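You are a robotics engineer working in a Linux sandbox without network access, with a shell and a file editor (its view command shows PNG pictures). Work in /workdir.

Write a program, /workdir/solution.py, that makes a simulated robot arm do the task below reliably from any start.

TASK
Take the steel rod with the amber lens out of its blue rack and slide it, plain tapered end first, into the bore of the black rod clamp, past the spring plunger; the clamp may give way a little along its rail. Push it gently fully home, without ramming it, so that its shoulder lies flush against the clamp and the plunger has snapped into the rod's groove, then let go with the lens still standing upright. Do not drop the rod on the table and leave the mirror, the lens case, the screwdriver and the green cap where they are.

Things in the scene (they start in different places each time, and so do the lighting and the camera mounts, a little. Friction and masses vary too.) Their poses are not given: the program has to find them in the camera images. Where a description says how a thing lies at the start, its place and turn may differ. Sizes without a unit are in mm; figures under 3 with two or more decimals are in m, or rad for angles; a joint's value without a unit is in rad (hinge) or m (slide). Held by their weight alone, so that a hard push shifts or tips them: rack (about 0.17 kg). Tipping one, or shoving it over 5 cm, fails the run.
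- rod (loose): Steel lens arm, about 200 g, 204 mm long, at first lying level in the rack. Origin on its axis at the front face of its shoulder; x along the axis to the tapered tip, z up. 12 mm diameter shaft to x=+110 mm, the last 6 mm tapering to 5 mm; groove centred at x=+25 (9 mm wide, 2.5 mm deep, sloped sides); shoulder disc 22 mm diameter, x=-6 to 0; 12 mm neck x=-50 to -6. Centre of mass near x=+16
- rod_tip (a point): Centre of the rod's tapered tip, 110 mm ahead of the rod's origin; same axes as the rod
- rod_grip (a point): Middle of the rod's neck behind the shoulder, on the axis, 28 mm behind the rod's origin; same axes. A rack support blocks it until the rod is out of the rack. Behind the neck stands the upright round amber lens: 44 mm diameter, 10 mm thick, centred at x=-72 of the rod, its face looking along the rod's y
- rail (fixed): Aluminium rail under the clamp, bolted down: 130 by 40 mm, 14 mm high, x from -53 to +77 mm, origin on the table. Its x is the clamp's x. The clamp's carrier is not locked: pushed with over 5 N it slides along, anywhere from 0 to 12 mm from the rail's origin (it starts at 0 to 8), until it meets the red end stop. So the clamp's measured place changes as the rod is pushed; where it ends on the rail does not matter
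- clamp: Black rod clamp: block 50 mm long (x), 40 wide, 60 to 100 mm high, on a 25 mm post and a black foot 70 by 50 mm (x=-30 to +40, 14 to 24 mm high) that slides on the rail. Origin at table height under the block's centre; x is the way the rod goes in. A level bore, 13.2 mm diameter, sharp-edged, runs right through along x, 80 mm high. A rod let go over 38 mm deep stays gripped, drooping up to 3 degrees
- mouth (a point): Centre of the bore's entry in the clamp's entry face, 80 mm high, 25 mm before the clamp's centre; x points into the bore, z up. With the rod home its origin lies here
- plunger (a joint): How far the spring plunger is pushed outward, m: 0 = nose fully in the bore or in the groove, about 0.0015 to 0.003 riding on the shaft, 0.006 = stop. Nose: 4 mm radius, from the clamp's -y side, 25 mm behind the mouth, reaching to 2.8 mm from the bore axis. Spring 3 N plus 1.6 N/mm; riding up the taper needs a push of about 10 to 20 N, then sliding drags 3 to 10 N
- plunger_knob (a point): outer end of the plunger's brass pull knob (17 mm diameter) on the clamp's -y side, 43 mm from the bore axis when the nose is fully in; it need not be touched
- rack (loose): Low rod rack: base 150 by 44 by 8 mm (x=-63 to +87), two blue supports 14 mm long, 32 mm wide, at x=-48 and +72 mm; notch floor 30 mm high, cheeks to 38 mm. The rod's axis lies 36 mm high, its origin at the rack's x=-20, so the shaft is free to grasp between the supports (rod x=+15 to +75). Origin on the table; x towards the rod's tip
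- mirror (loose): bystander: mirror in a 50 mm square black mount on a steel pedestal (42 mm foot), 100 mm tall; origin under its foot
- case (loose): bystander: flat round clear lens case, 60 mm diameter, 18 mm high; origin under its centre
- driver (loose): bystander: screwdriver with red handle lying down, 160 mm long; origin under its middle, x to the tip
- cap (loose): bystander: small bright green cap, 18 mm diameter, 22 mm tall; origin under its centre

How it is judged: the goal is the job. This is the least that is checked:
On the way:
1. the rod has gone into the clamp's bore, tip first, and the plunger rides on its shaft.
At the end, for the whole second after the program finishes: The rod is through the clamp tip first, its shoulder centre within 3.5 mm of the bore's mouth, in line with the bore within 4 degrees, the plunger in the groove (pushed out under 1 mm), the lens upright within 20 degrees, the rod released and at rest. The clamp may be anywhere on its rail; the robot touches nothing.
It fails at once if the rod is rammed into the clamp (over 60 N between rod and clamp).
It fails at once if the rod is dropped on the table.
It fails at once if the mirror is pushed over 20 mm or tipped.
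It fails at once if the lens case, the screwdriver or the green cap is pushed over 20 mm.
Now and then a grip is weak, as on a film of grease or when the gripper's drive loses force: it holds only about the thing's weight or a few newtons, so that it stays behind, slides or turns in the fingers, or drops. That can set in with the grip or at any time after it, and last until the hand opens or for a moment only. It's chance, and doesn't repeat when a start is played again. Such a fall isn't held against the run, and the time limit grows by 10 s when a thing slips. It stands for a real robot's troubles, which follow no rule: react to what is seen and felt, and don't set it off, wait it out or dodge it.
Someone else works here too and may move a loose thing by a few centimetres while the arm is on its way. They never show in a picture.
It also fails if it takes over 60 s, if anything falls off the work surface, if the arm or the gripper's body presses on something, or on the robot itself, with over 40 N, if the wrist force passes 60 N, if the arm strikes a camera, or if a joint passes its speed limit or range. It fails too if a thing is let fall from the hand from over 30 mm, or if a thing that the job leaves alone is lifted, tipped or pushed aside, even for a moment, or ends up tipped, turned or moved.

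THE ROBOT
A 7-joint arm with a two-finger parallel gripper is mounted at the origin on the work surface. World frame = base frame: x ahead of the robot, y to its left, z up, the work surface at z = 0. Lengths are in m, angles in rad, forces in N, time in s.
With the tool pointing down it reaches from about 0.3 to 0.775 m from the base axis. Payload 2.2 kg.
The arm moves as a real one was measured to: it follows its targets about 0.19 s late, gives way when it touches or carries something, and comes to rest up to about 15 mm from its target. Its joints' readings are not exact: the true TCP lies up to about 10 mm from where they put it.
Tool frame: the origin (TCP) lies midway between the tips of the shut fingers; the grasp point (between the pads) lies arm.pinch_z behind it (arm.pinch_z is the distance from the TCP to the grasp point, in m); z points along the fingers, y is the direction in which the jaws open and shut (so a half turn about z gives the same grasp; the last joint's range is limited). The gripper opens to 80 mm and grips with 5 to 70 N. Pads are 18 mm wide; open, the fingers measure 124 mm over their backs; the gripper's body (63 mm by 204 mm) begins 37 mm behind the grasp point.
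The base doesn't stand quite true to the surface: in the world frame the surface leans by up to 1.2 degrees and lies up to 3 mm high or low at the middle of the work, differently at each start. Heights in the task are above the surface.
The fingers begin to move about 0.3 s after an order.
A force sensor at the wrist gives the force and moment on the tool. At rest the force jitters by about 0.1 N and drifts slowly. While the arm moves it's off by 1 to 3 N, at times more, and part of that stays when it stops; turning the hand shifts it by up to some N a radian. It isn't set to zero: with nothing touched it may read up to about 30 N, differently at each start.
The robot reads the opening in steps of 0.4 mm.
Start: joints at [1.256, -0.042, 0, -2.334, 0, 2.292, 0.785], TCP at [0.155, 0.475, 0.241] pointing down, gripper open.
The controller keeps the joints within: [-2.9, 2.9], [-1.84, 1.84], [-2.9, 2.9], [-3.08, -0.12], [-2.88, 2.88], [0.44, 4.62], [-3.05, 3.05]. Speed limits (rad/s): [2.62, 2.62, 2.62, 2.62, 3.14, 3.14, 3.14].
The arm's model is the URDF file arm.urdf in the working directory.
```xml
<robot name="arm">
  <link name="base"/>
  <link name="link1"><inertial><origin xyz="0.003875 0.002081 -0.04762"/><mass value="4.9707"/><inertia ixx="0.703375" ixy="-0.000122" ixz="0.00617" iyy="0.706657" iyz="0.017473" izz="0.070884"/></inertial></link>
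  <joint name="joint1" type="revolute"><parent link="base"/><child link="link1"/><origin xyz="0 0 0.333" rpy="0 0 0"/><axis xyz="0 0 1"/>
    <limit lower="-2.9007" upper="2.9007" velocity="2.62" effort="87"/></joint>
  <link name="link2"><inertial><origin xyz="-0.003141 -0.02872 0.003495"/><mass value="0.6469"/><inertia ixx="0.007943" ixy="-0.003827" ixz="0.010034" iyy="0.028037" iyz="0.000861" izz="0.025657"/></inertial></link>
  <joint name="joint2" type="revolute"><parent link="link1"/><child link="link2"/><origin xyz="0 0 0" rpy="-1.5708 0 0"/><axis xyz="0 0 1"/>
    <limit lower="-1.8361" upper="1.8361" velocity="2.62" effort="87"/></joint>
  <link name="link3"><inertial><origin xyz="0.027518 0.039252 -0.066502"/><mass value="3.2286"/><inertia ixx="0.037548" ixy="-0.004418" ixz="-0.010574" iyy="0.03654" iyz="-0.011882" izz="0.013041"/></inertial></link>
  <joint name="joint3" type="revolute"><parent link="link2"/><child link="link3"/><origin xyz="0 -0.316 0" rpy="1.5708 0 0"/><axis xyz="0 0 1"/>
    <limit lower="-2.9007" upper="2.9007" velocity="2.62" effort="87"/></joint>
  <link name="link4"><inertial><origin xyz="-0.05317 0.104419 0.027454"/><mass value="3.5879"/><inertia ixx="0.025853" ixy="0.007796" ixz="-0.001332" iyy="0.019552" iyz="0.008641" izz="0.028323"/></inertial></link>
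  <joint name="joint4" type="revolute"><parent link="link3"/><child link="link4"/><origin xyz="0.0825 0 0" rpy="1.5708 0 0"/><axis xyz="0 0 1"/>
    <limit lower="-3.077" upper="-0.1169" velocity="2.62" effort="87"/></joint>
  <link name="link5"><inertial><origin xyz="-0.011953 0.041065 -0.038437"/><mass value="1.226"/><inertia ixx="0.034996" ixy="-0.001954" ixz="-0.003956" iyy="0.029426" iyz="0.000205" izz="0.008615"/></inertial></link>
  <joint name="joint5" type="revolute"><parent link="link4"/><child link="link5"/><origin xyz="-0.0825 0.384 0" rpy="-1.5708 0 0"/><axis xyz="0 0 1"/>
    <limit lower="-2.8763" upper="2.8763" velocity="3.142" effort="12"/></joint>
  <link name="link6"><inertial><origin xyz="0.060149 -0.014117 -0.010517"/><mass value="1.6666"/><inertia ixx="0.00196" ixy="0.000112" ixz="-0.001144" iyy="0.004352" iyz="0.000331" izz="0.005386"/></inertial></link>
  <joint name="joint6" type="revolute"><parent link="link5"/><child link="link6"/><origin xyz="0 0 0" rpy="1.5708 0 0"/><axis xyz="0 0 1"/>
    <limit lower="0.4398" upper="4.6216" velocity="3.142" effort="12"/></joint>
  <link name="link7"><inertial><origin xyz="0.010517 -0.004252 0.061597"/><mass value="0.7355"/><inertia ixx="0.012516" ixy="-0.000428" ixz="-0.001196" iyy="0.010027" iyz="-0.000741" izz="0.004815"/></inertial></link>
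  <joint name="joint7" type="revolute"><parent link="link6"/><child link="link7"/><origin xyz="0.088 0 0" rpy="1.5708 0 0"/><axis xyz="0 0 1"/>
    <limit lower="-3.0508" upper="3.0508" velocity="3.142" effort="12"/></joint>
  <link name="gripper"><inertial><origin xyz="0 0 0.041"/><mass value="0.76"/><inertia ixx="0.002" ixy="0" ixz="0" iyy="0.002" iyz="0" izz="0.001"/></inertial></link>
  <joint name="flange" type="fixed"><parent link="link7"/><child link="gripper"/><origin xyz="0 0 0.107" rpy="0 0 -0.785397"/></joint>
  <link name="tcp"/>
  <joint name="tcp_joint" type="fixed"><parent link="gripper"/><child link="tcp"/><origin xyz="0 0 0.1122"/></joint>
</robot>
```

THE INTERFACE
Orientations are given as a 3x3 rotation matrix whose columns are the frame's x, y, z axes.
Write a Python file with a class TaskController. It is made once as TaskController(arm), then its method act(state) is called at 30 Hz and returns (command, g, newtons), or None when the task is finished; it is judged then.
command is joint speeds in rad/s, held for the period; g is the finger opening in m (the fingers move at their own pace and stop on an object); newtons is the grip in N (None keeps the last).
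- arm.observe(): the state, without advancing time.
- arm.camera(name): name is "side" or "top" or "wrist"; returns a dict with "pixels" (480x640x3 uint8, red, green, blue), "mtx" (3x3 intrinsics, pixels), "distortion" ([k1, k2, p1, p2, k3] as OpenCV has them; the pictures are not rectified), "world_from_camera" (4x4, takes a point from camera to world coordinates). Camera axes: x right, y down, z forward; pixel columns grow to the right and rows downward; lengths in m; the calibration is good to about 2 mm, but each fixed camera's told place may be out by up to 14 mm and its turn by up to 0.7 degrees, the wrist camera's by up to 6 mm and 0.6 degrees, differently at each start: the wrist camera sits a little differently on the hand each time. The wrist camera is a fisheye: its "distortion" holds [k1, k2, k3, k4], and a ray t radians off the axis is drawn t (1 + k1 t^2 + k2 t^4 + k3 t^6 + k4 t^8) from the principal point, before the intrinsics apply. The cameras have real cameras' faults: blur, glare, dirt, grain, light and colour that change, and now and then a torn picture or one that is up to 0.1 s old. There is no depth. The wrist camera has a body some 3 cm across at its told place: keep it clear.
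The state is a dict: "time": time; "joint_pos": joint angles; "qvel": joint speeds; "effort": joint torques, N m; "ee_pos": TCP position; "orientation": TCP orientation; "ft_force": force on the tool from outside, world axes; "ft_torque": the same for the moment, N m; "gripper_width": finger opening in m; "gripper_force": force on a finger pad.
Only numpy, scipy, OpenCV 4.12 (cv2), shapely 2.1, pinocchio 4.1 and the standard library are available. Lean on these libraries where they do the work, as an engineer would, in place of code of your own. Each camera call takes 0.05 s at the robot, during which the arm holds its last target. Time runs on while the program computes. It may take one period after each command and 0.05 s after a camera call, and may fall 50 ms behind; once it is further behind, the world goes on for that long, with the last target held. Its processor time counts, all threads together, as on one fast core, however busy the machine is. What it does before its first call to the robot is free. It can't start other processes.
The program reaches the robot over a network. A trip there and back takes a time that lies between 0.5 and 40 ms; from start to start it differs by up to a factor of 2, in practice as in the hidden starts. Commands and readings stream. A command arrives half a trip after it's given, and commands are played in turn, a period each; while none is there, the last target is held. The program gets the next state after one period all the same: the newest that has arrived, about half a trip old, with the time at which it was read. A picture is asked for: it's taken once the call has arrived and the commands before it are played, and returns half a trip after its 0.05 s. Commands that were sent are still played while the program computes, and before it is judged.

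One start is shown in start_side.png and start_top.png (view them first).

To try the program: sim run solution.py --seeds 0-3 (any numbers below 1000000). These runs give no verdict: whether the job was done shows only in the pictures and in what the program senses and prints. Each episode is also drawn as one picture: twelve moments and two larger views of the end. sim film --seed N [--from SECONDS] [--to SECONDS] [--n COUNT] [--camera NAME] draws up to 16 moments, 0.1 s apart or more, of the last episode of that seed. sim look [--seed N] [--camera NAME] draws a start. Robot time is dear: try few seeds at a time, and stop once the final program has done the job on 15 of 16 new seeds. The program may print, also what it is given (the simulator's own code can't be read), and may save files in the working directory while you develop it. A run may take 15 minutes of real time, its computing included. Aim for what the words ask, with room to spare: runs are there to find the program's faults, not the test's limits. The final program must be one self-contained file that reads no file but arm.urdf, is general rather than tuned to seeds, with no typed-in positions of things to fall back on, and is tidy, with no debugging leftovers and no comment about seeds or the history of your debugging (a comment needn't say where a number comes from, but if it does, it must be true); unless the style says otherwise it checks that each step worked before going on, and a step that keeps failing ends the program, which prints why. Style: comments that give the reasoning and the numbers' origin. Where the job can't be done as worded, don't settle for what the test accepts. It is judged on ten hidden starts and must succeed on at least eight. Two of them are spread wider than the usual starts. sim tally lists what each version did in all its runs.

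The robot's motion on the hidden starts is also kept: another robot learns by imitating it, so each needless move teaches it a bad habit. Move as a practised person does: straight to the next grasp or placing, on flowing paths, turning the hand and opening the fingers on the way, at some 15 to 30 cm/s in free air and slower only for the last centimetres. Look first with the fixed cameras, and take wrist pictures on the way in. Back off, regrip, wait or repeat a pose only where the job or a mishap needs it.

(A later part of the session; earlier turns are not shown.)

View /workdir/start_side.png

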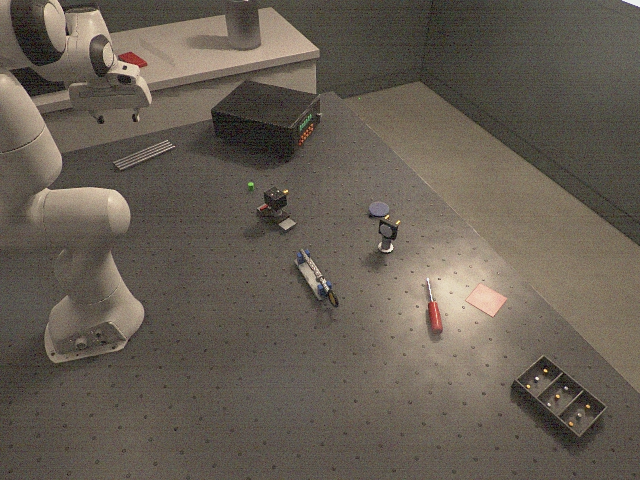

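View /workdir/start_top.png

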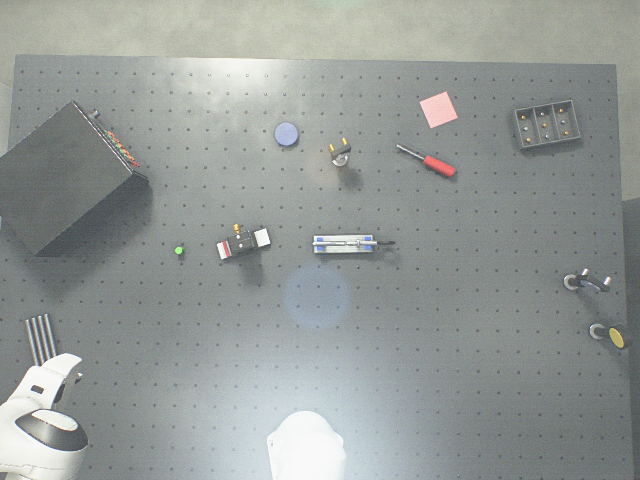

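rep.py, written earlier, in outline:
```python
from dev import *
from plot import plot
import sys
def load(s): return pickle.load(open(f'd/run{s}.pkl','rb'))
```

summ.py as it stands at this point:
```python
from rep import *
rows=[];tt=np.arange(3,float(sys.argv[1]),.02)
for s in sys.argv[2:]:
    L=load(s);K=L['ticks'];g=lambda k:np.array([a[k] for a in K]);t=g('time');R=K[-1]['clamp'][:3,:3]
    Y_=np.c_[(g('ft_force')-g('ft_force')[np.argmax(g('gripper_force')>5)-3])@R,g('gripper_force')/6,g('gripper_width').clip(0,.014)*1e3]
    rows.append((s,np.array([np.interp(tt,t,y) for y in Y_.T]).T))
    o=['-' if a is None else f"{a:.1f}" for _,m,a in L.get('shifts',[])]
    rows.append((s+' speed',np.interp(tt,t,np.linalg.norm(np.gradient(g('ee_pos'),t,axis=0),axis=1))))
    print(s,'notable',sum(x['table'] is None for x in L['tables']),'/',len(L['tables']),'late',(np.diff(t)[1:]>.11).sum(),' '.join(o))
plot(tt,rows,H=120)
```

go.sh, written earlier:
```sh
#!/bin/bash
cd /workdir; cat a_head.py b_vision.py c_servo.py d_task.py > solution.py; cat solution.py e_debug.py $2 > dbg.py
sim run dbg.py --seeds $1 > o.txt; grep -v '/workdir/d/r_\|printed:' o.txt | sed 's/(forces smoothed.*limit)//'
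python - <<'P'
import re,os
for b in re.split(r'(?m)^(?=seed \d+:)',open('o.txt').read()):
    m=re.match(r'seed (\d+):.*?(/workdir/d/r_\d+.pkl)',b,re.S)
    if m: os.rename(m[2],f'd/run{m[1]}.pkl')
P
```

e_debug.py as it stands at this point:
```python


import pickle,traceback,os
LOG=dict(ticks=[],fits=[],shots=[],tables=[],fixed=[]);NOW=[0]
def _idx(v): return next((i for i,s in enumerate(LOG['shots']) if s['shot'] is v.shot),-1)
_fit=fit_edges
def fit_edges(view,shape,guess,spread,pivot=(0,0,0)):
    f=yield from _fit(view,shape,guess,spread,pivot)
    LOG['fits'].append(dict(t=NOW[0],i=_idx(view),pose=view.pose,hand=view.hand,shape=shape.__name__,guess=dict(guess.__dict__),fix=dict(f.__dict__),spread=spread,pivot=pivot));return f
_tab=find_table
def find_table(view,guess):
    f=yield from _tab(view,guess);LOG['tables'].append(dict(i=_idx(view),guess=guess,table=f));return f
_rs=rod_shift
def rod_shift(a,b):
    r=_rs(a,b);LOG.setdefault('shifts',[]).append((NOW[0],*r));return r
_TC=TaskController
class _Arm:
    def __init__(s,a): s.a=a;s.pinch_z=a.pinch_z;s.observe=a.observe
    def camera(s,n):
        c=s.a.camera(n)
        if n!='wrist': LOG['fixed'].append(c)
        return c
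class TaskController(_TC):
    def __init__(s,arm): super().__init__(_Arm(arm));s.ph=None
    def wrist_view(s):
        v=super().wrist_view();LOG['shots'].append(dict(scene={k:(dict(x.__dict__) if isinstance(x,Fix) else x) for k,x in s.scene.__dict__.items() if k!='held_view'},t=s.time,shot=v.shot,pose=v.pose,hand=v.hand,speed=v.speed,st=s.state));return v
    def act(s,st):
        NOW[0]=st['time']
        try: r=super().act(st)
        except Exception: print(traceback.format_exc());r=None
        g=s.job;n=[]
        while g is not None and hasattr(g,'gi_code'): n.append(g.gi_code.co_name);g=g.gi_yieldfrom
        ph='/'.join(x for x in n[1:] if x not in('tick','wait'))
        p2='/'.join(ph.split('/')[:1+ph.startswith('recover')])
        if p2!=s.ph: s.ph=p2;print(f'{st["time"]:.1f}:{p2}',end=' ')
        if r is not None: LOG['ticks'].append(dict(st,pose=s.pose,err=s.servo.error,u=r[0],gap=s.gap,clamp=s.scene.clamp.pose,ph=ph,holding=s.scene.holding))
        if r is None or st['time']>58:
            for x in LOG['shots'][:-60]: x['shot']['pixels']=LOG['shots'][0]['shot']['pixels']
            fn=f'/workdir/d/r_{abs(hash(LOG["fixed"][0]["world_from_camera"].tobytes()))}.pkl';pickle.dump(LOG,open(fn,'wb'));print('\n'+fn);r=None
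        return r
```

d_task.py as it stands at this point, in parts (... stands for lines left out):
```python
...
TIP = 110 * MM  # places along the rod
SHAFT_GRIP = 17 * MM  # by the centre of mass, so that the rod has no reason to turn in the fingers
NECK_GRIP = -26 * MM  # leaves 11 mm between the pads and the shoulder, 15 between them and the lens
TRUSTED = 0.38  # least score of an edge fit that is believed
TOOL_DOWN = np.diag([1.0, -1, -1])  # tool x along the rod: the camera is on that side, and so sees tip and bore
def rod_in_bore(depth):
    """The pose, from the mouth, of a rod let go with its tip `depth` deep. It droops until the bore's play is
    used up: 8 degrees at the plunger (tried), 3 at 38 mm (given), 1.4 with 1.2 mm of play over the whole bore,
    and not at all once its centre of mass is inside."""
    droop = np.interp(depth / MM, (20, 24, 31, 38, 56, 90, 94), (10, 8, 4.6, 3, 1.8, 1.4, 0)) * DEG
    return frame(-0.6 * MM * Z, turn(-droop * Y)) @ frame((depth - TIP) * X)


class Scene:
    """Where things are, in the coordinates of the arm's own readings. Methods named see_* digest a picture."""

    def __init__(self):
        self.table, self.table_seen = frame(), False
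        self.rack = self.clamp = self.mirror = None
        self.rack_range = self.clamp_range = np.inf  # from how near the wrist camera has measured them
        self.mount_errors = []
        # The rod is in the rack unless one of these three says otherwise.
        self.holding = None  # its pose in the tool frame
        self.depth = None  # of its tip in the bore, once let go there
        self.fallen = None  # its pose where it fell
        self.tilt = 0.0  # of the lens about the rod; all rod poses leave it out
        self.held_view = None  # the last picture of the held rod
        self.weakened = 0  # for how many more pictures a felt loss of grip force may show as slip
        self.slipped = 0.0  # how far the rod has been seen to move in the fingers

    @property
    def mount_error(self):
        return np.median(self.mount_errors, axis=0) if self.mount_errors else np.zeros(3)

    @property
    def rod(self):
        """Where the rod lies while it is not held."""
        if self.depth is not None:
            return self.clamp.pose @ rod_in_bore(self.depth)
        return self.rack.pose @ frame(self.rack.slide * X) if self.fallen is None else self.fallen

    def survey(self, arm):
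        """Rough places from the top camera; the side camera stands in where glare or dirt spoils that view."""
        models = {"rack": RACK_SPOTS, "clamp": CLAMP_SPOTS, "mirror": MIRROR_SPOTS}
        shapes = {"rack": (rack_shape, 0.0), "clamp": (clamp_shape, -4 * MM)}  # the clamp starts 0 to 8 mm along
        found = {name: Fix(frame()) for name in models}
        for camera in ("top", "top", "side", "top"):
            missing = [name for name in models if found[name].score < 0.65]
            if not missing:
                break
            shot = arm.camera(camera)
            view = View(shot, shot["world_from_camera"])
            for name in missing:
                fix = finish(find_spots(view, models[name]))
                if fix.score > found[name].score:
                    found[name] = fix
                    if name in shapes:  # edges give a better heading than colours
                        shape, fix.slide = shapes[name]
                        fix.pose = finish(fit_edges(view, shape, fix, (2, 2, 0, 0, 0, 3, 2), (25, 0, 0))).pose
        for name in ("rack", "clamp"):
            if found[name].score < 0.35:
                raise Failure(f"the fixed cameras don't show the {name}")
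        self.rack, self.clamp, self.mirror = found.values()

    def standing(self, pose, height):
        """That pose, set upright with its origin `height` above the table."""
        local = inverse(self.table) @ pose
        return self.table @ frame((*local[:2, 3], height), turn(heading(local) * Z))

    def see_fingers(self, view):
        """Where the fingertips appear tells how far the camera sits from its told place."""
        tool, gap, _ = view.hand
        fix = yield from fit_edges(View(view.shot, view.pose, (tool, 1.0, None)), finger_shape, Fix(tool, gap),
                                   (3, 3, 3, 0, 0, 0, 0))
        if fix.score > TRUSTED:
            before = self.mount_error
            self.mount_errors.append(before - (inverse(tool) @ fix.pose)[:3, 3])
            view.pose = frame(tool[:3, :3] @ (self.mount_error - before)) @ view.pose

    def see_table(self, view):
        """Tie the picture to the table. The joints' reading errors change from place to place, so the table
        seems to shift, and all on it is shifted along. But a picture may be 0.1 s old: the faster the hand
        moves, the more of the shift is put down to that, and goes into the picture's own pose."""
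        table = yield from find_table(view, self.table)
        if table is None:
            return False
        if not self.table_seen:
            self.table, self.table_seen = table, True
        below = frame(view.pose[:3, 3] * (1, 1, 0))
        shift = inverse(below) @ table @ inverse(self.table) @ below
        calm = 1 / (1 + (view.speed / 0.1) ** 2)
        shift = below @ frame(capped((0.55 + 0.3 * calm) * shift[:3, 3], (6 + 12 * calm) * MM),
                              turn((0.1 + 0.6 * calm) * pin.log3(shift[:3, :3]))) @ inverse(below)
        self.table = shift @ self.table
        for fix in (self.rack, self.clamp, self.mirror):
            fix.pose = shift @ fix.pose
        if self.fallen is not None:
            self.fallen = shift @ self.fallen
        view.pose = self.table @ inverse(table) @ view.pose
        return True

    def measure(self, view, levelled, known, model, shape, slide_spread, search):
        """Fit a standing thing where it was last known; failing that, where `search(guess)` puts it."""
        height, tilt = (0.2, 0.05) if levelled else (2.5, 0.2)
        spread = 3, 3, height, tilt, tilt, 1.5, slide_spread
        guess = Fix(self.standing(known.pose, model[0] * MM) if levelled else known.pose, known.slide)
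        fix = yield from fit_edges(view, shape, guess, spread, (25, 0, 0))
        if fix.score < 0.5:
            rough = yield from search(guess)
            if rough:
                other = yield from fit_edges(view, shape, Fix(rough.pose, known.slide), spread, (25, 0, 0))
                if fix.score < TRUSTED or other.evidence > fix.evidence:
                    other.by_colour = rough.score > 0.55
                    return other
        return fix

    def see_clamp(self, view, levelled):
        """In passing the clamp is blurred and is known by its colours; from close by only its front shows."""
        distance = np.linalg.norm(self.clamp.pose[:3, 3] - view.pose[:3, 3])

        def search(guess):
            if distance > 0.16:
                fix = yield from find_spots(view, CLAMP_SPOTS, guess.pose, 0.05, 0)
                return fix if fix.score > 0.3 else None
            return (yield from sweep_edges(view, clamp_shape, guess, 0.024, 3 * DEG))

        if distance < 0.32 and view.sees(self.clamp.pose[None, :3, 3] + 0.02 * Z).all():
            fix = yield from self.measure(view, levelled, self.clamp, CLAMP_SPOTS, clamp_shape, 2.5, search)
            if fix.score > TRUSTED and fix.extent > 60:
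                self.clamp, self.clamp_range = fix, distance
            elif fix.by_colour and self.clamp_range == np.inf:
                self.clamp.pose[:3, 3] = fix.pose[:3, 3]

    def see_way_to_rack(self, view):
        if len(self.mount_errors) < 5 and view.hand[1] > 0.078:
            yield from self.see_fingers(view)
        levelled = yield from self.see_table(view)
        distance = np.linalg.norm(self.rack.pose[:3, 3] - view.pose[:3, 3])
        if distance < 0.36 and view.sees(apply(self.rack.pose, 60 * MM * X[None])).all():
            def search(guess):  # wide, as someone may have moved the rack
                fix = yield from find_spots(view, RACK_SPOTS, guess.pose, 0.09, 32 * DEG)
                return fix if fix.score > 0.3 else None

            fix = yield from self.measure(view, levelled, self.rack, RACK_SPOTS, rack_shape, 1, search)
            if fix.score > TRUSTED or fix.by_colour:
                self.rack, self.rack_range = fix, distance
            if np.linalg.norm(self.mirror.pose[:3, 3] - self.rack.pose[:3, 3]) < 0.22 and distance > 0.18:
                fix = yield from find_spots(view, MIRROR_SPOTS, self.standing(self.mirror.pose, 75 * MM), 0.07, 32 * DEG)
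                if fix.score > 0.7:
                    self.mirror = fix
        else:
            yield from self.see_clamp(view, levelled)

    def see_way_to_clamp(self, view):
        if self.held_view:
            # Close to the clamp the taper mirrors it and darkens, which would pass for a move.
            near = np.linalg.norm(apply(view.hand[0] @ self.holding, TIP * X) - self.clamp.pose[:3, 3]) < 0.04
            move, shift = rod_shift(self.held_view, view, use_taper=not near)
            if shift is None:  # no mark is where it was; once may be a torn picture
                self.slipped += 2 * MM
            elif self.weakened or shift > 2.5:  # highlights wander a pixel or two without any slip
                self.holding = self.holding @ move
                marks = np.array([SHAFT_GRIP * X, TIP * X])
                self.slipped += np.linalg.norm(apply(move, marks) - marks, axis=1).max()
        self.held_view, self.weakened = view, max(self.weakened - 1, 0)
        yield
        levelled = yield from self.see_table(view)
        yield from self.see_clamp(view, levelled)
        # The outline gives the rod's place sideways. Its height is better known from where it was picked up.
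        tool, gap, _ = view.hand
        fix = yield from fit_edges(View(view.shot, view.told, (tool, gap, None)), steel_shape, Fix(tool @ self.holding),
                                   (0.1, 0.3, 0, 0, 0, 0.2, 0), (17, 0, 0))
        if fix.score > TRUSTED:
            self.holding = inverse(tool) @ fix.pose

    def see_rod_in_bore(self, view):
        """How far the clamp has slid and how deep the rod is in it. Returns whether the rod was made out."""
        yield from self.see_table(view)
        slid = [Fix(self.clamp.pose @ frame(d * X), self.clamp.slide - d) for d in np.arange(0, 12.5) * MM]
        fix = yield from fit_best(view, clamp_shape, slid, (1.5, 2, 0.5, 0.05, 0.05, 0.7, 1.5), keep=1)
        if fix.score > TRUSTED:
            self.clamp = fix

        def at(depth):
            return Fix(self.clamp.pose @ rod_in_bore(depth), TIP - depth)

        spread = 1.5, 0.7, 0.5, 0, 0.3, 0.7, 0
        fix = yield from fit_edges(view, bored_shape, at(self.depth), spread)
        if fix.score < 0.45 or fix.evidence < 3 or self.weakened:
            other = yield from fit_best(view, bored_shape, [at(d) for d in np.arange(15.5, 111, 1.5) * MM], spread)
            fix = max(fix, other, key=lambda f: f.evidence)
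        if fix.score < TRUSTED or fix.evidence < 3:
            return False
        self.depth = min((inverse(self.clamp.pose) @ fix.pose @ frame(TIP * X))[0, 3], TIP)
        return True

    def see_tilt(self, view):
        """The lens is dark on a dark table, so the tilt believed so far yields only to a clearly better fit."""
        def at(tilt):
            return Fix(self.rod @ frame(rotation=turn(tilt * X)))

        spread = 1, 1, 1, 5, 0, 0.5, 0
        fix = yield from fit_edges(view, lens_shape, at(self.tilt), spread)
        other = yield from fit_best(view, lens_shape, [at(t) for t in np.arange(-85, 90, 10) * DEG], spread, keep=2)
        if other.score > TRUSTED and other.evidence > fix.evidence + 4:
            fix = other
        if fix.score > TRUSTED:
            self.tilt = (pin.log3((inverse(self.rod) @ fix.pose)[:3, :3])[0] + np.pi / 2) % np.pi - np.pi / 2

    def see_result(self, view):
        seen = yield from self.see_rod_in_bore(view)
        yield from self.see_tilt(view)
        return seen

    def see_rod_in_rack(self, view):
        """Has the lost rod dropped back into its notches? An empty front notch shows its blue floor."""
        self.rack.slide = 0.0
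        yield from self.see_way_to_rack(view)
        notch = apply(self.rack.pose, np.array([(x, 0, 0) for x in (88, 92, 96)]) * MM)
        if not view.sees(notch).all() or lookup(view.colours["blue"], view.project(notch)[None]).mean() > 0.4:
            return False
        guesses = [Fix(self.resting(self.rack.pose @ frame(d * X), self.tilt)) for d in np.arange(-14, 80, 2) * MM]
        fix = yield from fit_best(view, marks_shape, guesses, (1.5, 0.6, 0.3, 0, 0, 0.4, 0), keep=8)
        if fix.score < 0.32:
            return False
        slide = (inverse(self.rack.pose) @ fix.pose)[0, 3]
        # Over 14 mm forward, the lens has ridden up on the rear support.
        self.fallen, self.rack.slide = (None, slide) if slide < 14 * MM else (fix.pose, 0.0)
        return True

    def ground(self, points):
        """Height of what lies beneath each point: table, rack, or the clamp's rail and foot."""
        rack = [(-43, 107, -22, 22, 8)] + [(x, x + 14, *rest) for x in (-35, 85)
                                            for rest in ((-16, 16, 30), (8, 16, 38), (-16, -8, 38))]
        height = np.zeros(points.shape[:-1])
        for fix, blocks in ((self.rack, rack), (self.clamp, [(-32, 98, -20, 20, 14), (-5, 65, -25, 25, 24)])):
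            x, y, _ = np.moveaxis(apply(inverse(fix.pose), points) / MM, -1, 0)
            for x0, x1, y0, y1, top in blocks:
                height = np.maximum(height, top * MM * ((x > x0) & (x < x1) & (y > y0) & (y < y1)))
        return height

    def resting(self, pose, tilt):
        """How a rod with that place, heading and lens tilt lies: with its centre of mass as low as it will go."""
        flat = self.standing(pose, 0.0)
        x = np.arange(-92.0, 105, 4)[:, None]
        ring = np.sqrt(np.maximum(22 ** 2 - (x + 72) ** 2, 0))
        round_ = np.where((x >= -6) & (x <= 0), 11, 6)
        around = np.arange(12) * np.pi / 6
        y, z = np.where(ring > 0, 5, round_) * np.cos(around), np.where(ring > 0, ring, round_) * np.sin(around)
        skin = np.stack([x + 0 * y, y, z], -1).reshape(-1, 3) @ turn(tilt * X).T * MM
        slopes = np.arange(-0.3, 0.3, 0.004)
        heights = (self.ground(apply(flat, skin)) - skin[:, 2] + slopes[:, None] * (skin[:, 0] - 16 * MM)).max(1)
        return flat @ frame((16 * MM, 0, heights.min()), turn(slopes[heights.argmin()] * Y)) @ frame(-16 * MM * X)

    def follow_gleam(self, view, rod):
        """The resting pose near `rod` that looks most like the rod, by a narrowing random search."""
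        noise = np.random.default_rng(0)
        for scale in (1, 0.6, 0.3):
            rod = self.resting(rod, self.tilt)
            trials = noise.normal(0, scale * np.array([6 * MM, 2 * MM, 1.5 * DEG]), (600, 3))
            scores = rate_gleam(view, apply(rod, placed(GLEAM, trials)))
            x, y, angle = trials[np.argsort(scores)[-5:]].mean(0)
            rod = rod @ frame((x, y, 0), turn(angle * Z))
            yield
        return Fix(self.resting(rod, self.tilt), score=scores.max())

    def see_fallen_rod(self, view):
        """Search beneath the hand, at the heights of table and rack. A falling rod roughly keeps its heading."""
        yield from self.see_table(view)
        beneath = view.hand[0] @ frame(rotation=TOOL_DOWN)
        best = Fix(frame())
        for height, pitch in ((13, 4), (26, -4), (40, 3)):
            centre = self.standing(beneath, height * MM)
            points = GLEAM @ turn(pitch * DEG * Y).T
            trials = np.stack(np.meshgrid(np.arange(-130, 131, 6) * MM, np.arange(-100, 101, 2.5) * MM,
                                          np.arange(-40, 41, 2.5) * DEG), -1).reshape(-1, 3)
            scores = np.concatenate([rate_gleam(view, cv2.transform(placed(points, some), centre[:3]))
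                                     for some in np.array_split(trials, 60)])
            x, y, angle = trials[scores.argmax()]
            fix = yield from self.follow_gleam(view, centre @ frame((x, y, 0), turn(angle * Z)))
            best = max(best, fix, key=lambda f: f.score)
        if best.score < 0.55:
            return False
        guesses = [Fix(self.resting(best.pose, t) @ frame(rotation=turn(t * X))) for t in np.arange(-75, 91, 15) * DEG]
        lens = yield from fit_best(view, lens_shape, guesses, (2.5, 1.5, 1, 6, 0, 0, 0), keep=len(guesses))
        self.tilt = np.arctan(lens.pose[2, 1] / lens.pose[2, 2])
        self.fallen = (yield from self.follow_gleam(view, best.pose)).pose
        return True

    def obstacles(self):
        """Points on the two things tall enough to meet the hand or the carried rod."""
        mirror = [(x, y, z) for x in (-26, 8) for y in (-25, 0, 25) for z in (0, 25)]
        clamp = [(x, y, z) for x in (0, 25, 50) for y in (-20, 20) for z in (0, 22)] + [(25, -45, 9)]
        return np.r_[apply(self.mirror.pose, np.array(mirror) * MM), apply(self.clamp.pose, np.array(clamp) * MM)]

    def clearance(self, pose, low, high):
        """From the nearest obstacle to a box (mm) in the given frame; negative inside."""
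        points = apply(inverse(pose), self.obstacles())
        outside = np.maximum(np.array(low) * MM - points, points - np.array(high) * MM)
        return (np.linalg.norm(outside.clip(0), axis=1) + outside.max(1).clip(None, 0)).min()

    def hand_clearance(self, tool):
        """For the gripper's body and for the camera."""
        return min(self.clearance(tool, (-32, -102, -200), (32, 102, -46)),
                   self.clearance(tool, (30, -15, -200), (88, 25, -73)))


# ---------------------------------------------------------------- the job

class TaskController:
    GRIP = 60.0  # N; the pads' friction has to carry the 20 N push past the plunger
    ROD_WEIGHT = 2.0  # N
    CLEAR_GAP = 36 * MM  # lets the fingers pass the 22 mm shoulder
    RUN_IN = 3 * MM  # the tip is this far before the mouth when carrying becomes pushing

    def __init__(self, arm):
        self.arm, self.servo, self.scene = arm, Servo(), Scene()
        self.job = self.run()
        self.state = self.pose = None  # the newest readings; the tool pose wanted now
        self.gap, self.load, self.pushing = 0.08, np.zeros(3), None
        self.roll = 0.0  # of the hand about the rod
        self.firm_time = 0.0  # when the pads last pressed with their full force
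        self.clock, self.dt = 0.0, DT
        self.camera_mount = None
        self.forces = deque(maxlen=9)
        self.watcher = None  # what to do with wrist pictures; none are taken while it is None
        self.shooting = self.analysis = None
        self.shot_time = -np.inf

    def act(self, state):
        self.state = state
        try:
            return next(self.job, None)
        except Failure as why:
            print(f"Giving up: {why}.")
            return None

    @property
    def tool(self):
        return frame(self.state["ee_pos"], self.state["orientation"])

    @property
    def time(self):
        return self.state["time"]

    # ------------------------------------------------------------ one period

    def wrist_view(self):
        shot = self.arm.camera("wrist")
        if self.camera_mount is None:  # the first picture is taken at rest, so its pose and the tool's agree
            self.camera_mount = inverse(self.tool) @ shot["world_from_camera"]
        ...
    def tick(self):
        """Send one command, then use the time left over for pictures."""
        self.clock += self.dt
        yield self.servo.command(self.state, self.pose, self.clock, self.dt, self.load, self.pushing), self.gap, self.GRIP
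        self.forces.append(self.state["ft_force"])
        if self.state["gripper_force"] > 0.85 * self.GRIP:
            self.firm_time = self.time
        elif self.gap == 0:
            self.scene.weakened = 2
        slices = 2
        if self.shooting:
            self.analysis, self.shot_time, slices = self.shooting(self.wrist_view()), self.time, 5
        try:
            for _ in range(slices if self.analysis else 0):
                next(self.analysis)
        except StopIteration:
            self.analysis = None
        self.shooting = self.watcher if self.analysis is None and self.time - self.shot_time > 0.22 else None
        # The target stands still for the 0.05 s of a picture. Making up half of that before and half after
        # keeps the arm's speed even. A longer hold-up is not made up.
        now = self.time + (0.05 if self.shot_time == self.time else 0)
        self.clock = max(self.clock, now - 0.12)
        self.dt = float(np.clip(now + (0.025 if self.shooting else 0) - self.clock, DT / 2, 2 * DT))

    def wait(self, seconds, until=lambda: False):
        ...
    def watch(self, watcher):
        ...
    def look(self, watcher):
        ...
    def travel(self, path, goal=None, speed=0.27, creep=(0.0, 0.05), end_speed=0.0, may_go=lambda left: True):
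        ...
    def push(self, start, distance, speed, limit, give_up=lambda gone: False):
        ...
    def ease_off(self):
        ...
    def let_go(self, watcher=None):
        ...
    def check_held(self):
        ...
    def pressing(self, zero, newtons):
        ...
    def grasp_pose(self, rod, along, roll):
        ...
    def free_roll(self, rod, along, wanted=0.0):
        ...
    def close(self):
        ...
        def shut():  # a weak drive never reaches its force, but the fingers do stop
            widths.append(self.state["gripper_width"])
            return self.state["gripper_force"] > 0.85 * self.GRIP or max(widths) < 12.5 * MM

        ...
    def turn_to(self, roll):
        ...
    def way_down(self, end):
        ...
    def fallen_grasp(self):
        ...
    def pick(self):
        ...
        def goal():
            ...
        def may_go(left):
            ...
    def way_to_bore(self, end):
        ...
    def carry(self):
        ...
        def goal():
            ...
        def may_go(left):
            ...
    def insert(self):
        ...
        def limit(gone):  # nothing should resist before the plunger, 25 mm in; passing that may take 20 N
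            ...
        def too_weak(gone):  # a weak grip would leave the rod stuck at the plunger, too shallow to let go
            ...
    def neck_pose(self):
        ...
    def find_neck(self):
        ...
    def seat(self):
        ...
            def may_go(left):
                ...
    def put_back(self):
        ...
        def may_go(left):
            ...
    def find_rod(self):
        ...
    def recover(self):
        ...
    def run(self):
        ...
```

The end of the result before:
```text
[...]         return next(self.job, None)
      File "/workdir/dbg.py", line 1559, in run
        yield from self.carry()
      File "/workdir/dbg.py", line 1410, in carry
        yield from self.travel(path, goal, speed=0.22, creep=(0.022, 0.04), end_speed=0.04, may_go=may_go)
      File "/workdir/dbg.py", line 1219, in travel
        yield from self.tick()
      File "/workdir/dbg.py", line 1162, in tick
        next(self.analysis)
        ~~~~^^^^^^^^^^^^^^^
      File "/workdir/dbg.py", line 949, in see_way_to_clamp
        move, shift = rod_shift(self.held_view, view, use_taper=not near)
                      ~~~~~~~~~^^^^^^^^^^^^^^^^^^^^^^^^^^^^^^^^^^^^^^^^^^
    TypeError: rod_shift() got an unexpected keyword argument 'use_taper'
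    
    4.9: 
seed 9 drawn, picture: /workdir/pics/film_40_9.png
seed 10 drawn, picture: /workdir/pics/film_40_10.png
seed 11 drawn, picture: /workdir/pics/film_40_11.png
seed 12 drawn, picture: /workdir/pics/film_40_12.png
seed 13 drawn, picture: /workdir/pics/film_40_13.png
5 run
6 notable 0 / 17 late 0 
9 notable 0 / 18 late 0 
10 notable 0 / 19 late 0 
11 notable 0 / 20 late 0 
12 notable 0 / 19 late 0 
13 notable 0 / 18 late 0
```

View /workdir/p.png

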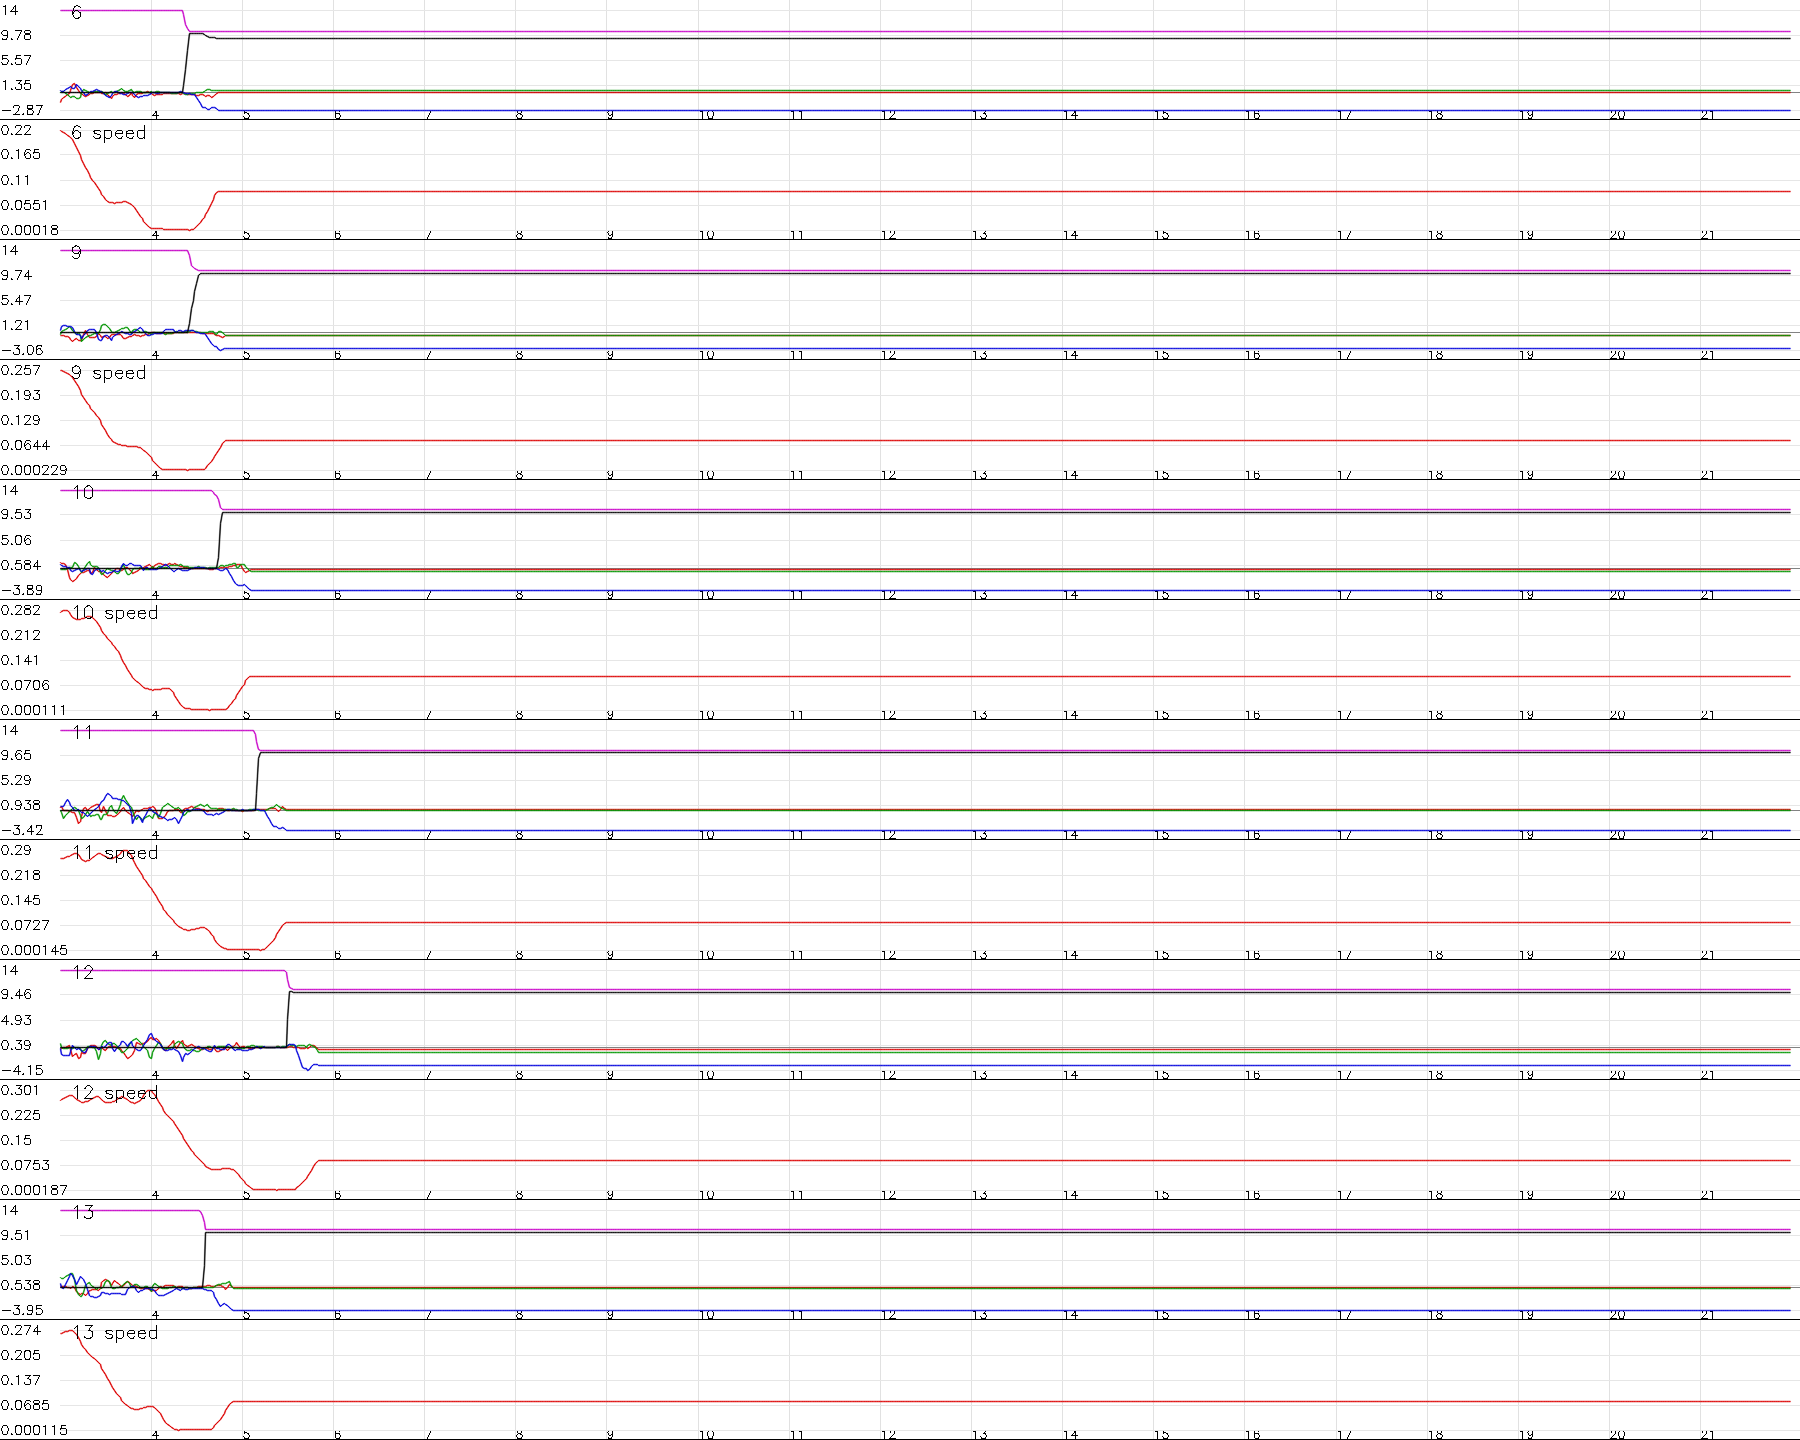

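```bash
cd /workdir; python - <<'E'
from rep import *
for s in (2,3,8,5,1004):
    K=load(s)['ticks'];f=np.array([a['gripper_force'] for a in K]);ok=np.convolve(f>30,np.ones(7),'same')==7;print(s,np.percentile(f[ok],[0,1,10,50,100]))
s=open('e_debug.py').read().replace("def rod_shift(a,b):\n    r=_rs(a,b)","def rod_shift(a,b,use_taper):\n    r=_rs(a,b,use_taper)");open('e_debug.py','w').write(s)
s=open('d_task.py').read()
s=s.replace("        self.camera_mount = None\n","        self.camera_mount = None  # the wrist camera's told pose in the tool frame\n        self.seating_force = 14.0  # N; the rod drags 10 at most, the clamp on its rail 5\n")
s=s.replace('''        if self.state["gripper_force"] > 0.85 * self.GRIP:
            self.firm_time''','''        if self.firm:
            self.firm_time''').replace('''return self.state["gripper_force"] > 0.85 * self.GRIP or max''',"return self.firm or max")
s=s.replace('''    # ------------------------------------------------------------ one period''','''    @property
    def firm(self):
        """A sound grip reads within 1 N of the force ordered; a weak one reads less, if only by a little."""
        return self.state["gripper_force"] > self.GRIP - 2

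    # ------------------------------------------------------------ one period''')
open('d_task.py','w').write(s)
E
./go.sh 6 x_short.py; grep -q "is home" o.txt && ./go.sh 9-13; python summ.py 22 6 9 10 11 12 13
```

View /workdir/p.png

```text
2 [59.97 59.98 59.99 60.   60.08]
3 [39.84 59.75 59.75 59.99 60.17]
8 [59.98 59.98 59.98 60.   60.04]
5 [59.95 59.95 59.95 60.   60.01]
1004 [57.11 57.15 57.79 59.63 60.  ]
seed 6: ran (15.88 s, 0.39 s of it while the program computed)
  peaks : {'wrist_N': 14.65, 'joint_speed': 0.46}
    0.0:pick 4.4:carry 6.6:insert 8.2:find_neck 8.6:seat The rod is home (seen): shoulder 0.0 mm from the clamp, lens 2 degrees from upright.
    14.4: 
seed 6 drawn, picture: /workdir/pics/film_41_6.png
1 run
seed 9: ran (14.71 s, 0.96 s of it while the program computed)
  peaks : {'wrist_N': 14.47, 'joint_speed': 0.49}
    0.0:pick 5.0:carry 6.9:insert 9.4:seat The rod is home (seen): shoulder 0.0 mm from the clamp, lens 1 degrees from upright.
    13.1: 
seed 10: ran (15.01 s, 0.28 s of it while the program computed)
  peaks : {'wrist_N': 13.92, 'joint_speed': 0.3}
    0.0:pick 4.8:carry 7.2:insert 9.5:seat The rod is home (seen): shoulder 0.0 mm from the clamp, lens 2 degrees from upright.
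    13.4: 
seed 11: ran (15.94 s, 0.07 s of it while the program computed)
  peaks : {'wrist_N': 14.8, 'joint_speed': 0.46}
    0.0:pick 5.2:carry 8.1:insert 10.5:seat The rod is home (seen): shoulder 0.0 mm from the clamp, lens 2 degrees from upright.
    14.5: 
seed 12: ran (15.78 s, 0.31 s of it while the program computed)
  peaks : {'wrist_N': 14.77, 'joint_speed': 0.29}
    0.0:pick 5.0:carry 7.6:insert 10.0:seat The rod is home (seen): shoulder 0.0 mm from the clamp, lens 2 degrees from upright.
    14.2: 
seed 13: ran (14.51 s, 0.12 s of it while the program computed)
  peaks : {'wrist_N': 13.5, 'joint_speed': 0.51}
    0.0:pick 4.6:carry 6.6:insert 9.1:seat The rod is home (seen): shoulder 0.0 mm from the clamp, lens 4 degrees from upright.
    13.1: 
seed 9 drawn, picture: /workdir/pics/film_46_9.png
seed 10 drawn, picture: /workdir/pics/film_46_10.png
seed 11 drawn, picture: /workdir/pics/film_46_11.png
seed 12 drawn, picture: /workdir/pics/film_46_12.png
seed 13 drawn, picture: /workdir/pics/film_46_13.png
5 run
6 notable 0 / 27 late 2 0.3 0.4 0.5 0.3 0.2 0.3 0.1
9 notable 0 / 26 late 1 0.2 0.2 0.9 0.1 0.1 0.0
10 notable 0 / 29 late 0 0.0 0.2 0.1 0.1 0.0 0.1 0.0 0.0
11 notable 0 / 31 late 0 0.1 0.1 0.3 0.4 0.3 0.2 0.0 0.1 0.0
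12 notable 0 / 30 late 0 0.2 0.4 0.1 0.2 0.0 0.0 0.0 0.0 0.0
13 notable 0 / 27 late 0 0.5 0.2 2.1 0.0 0.0 0.0 0.0
```

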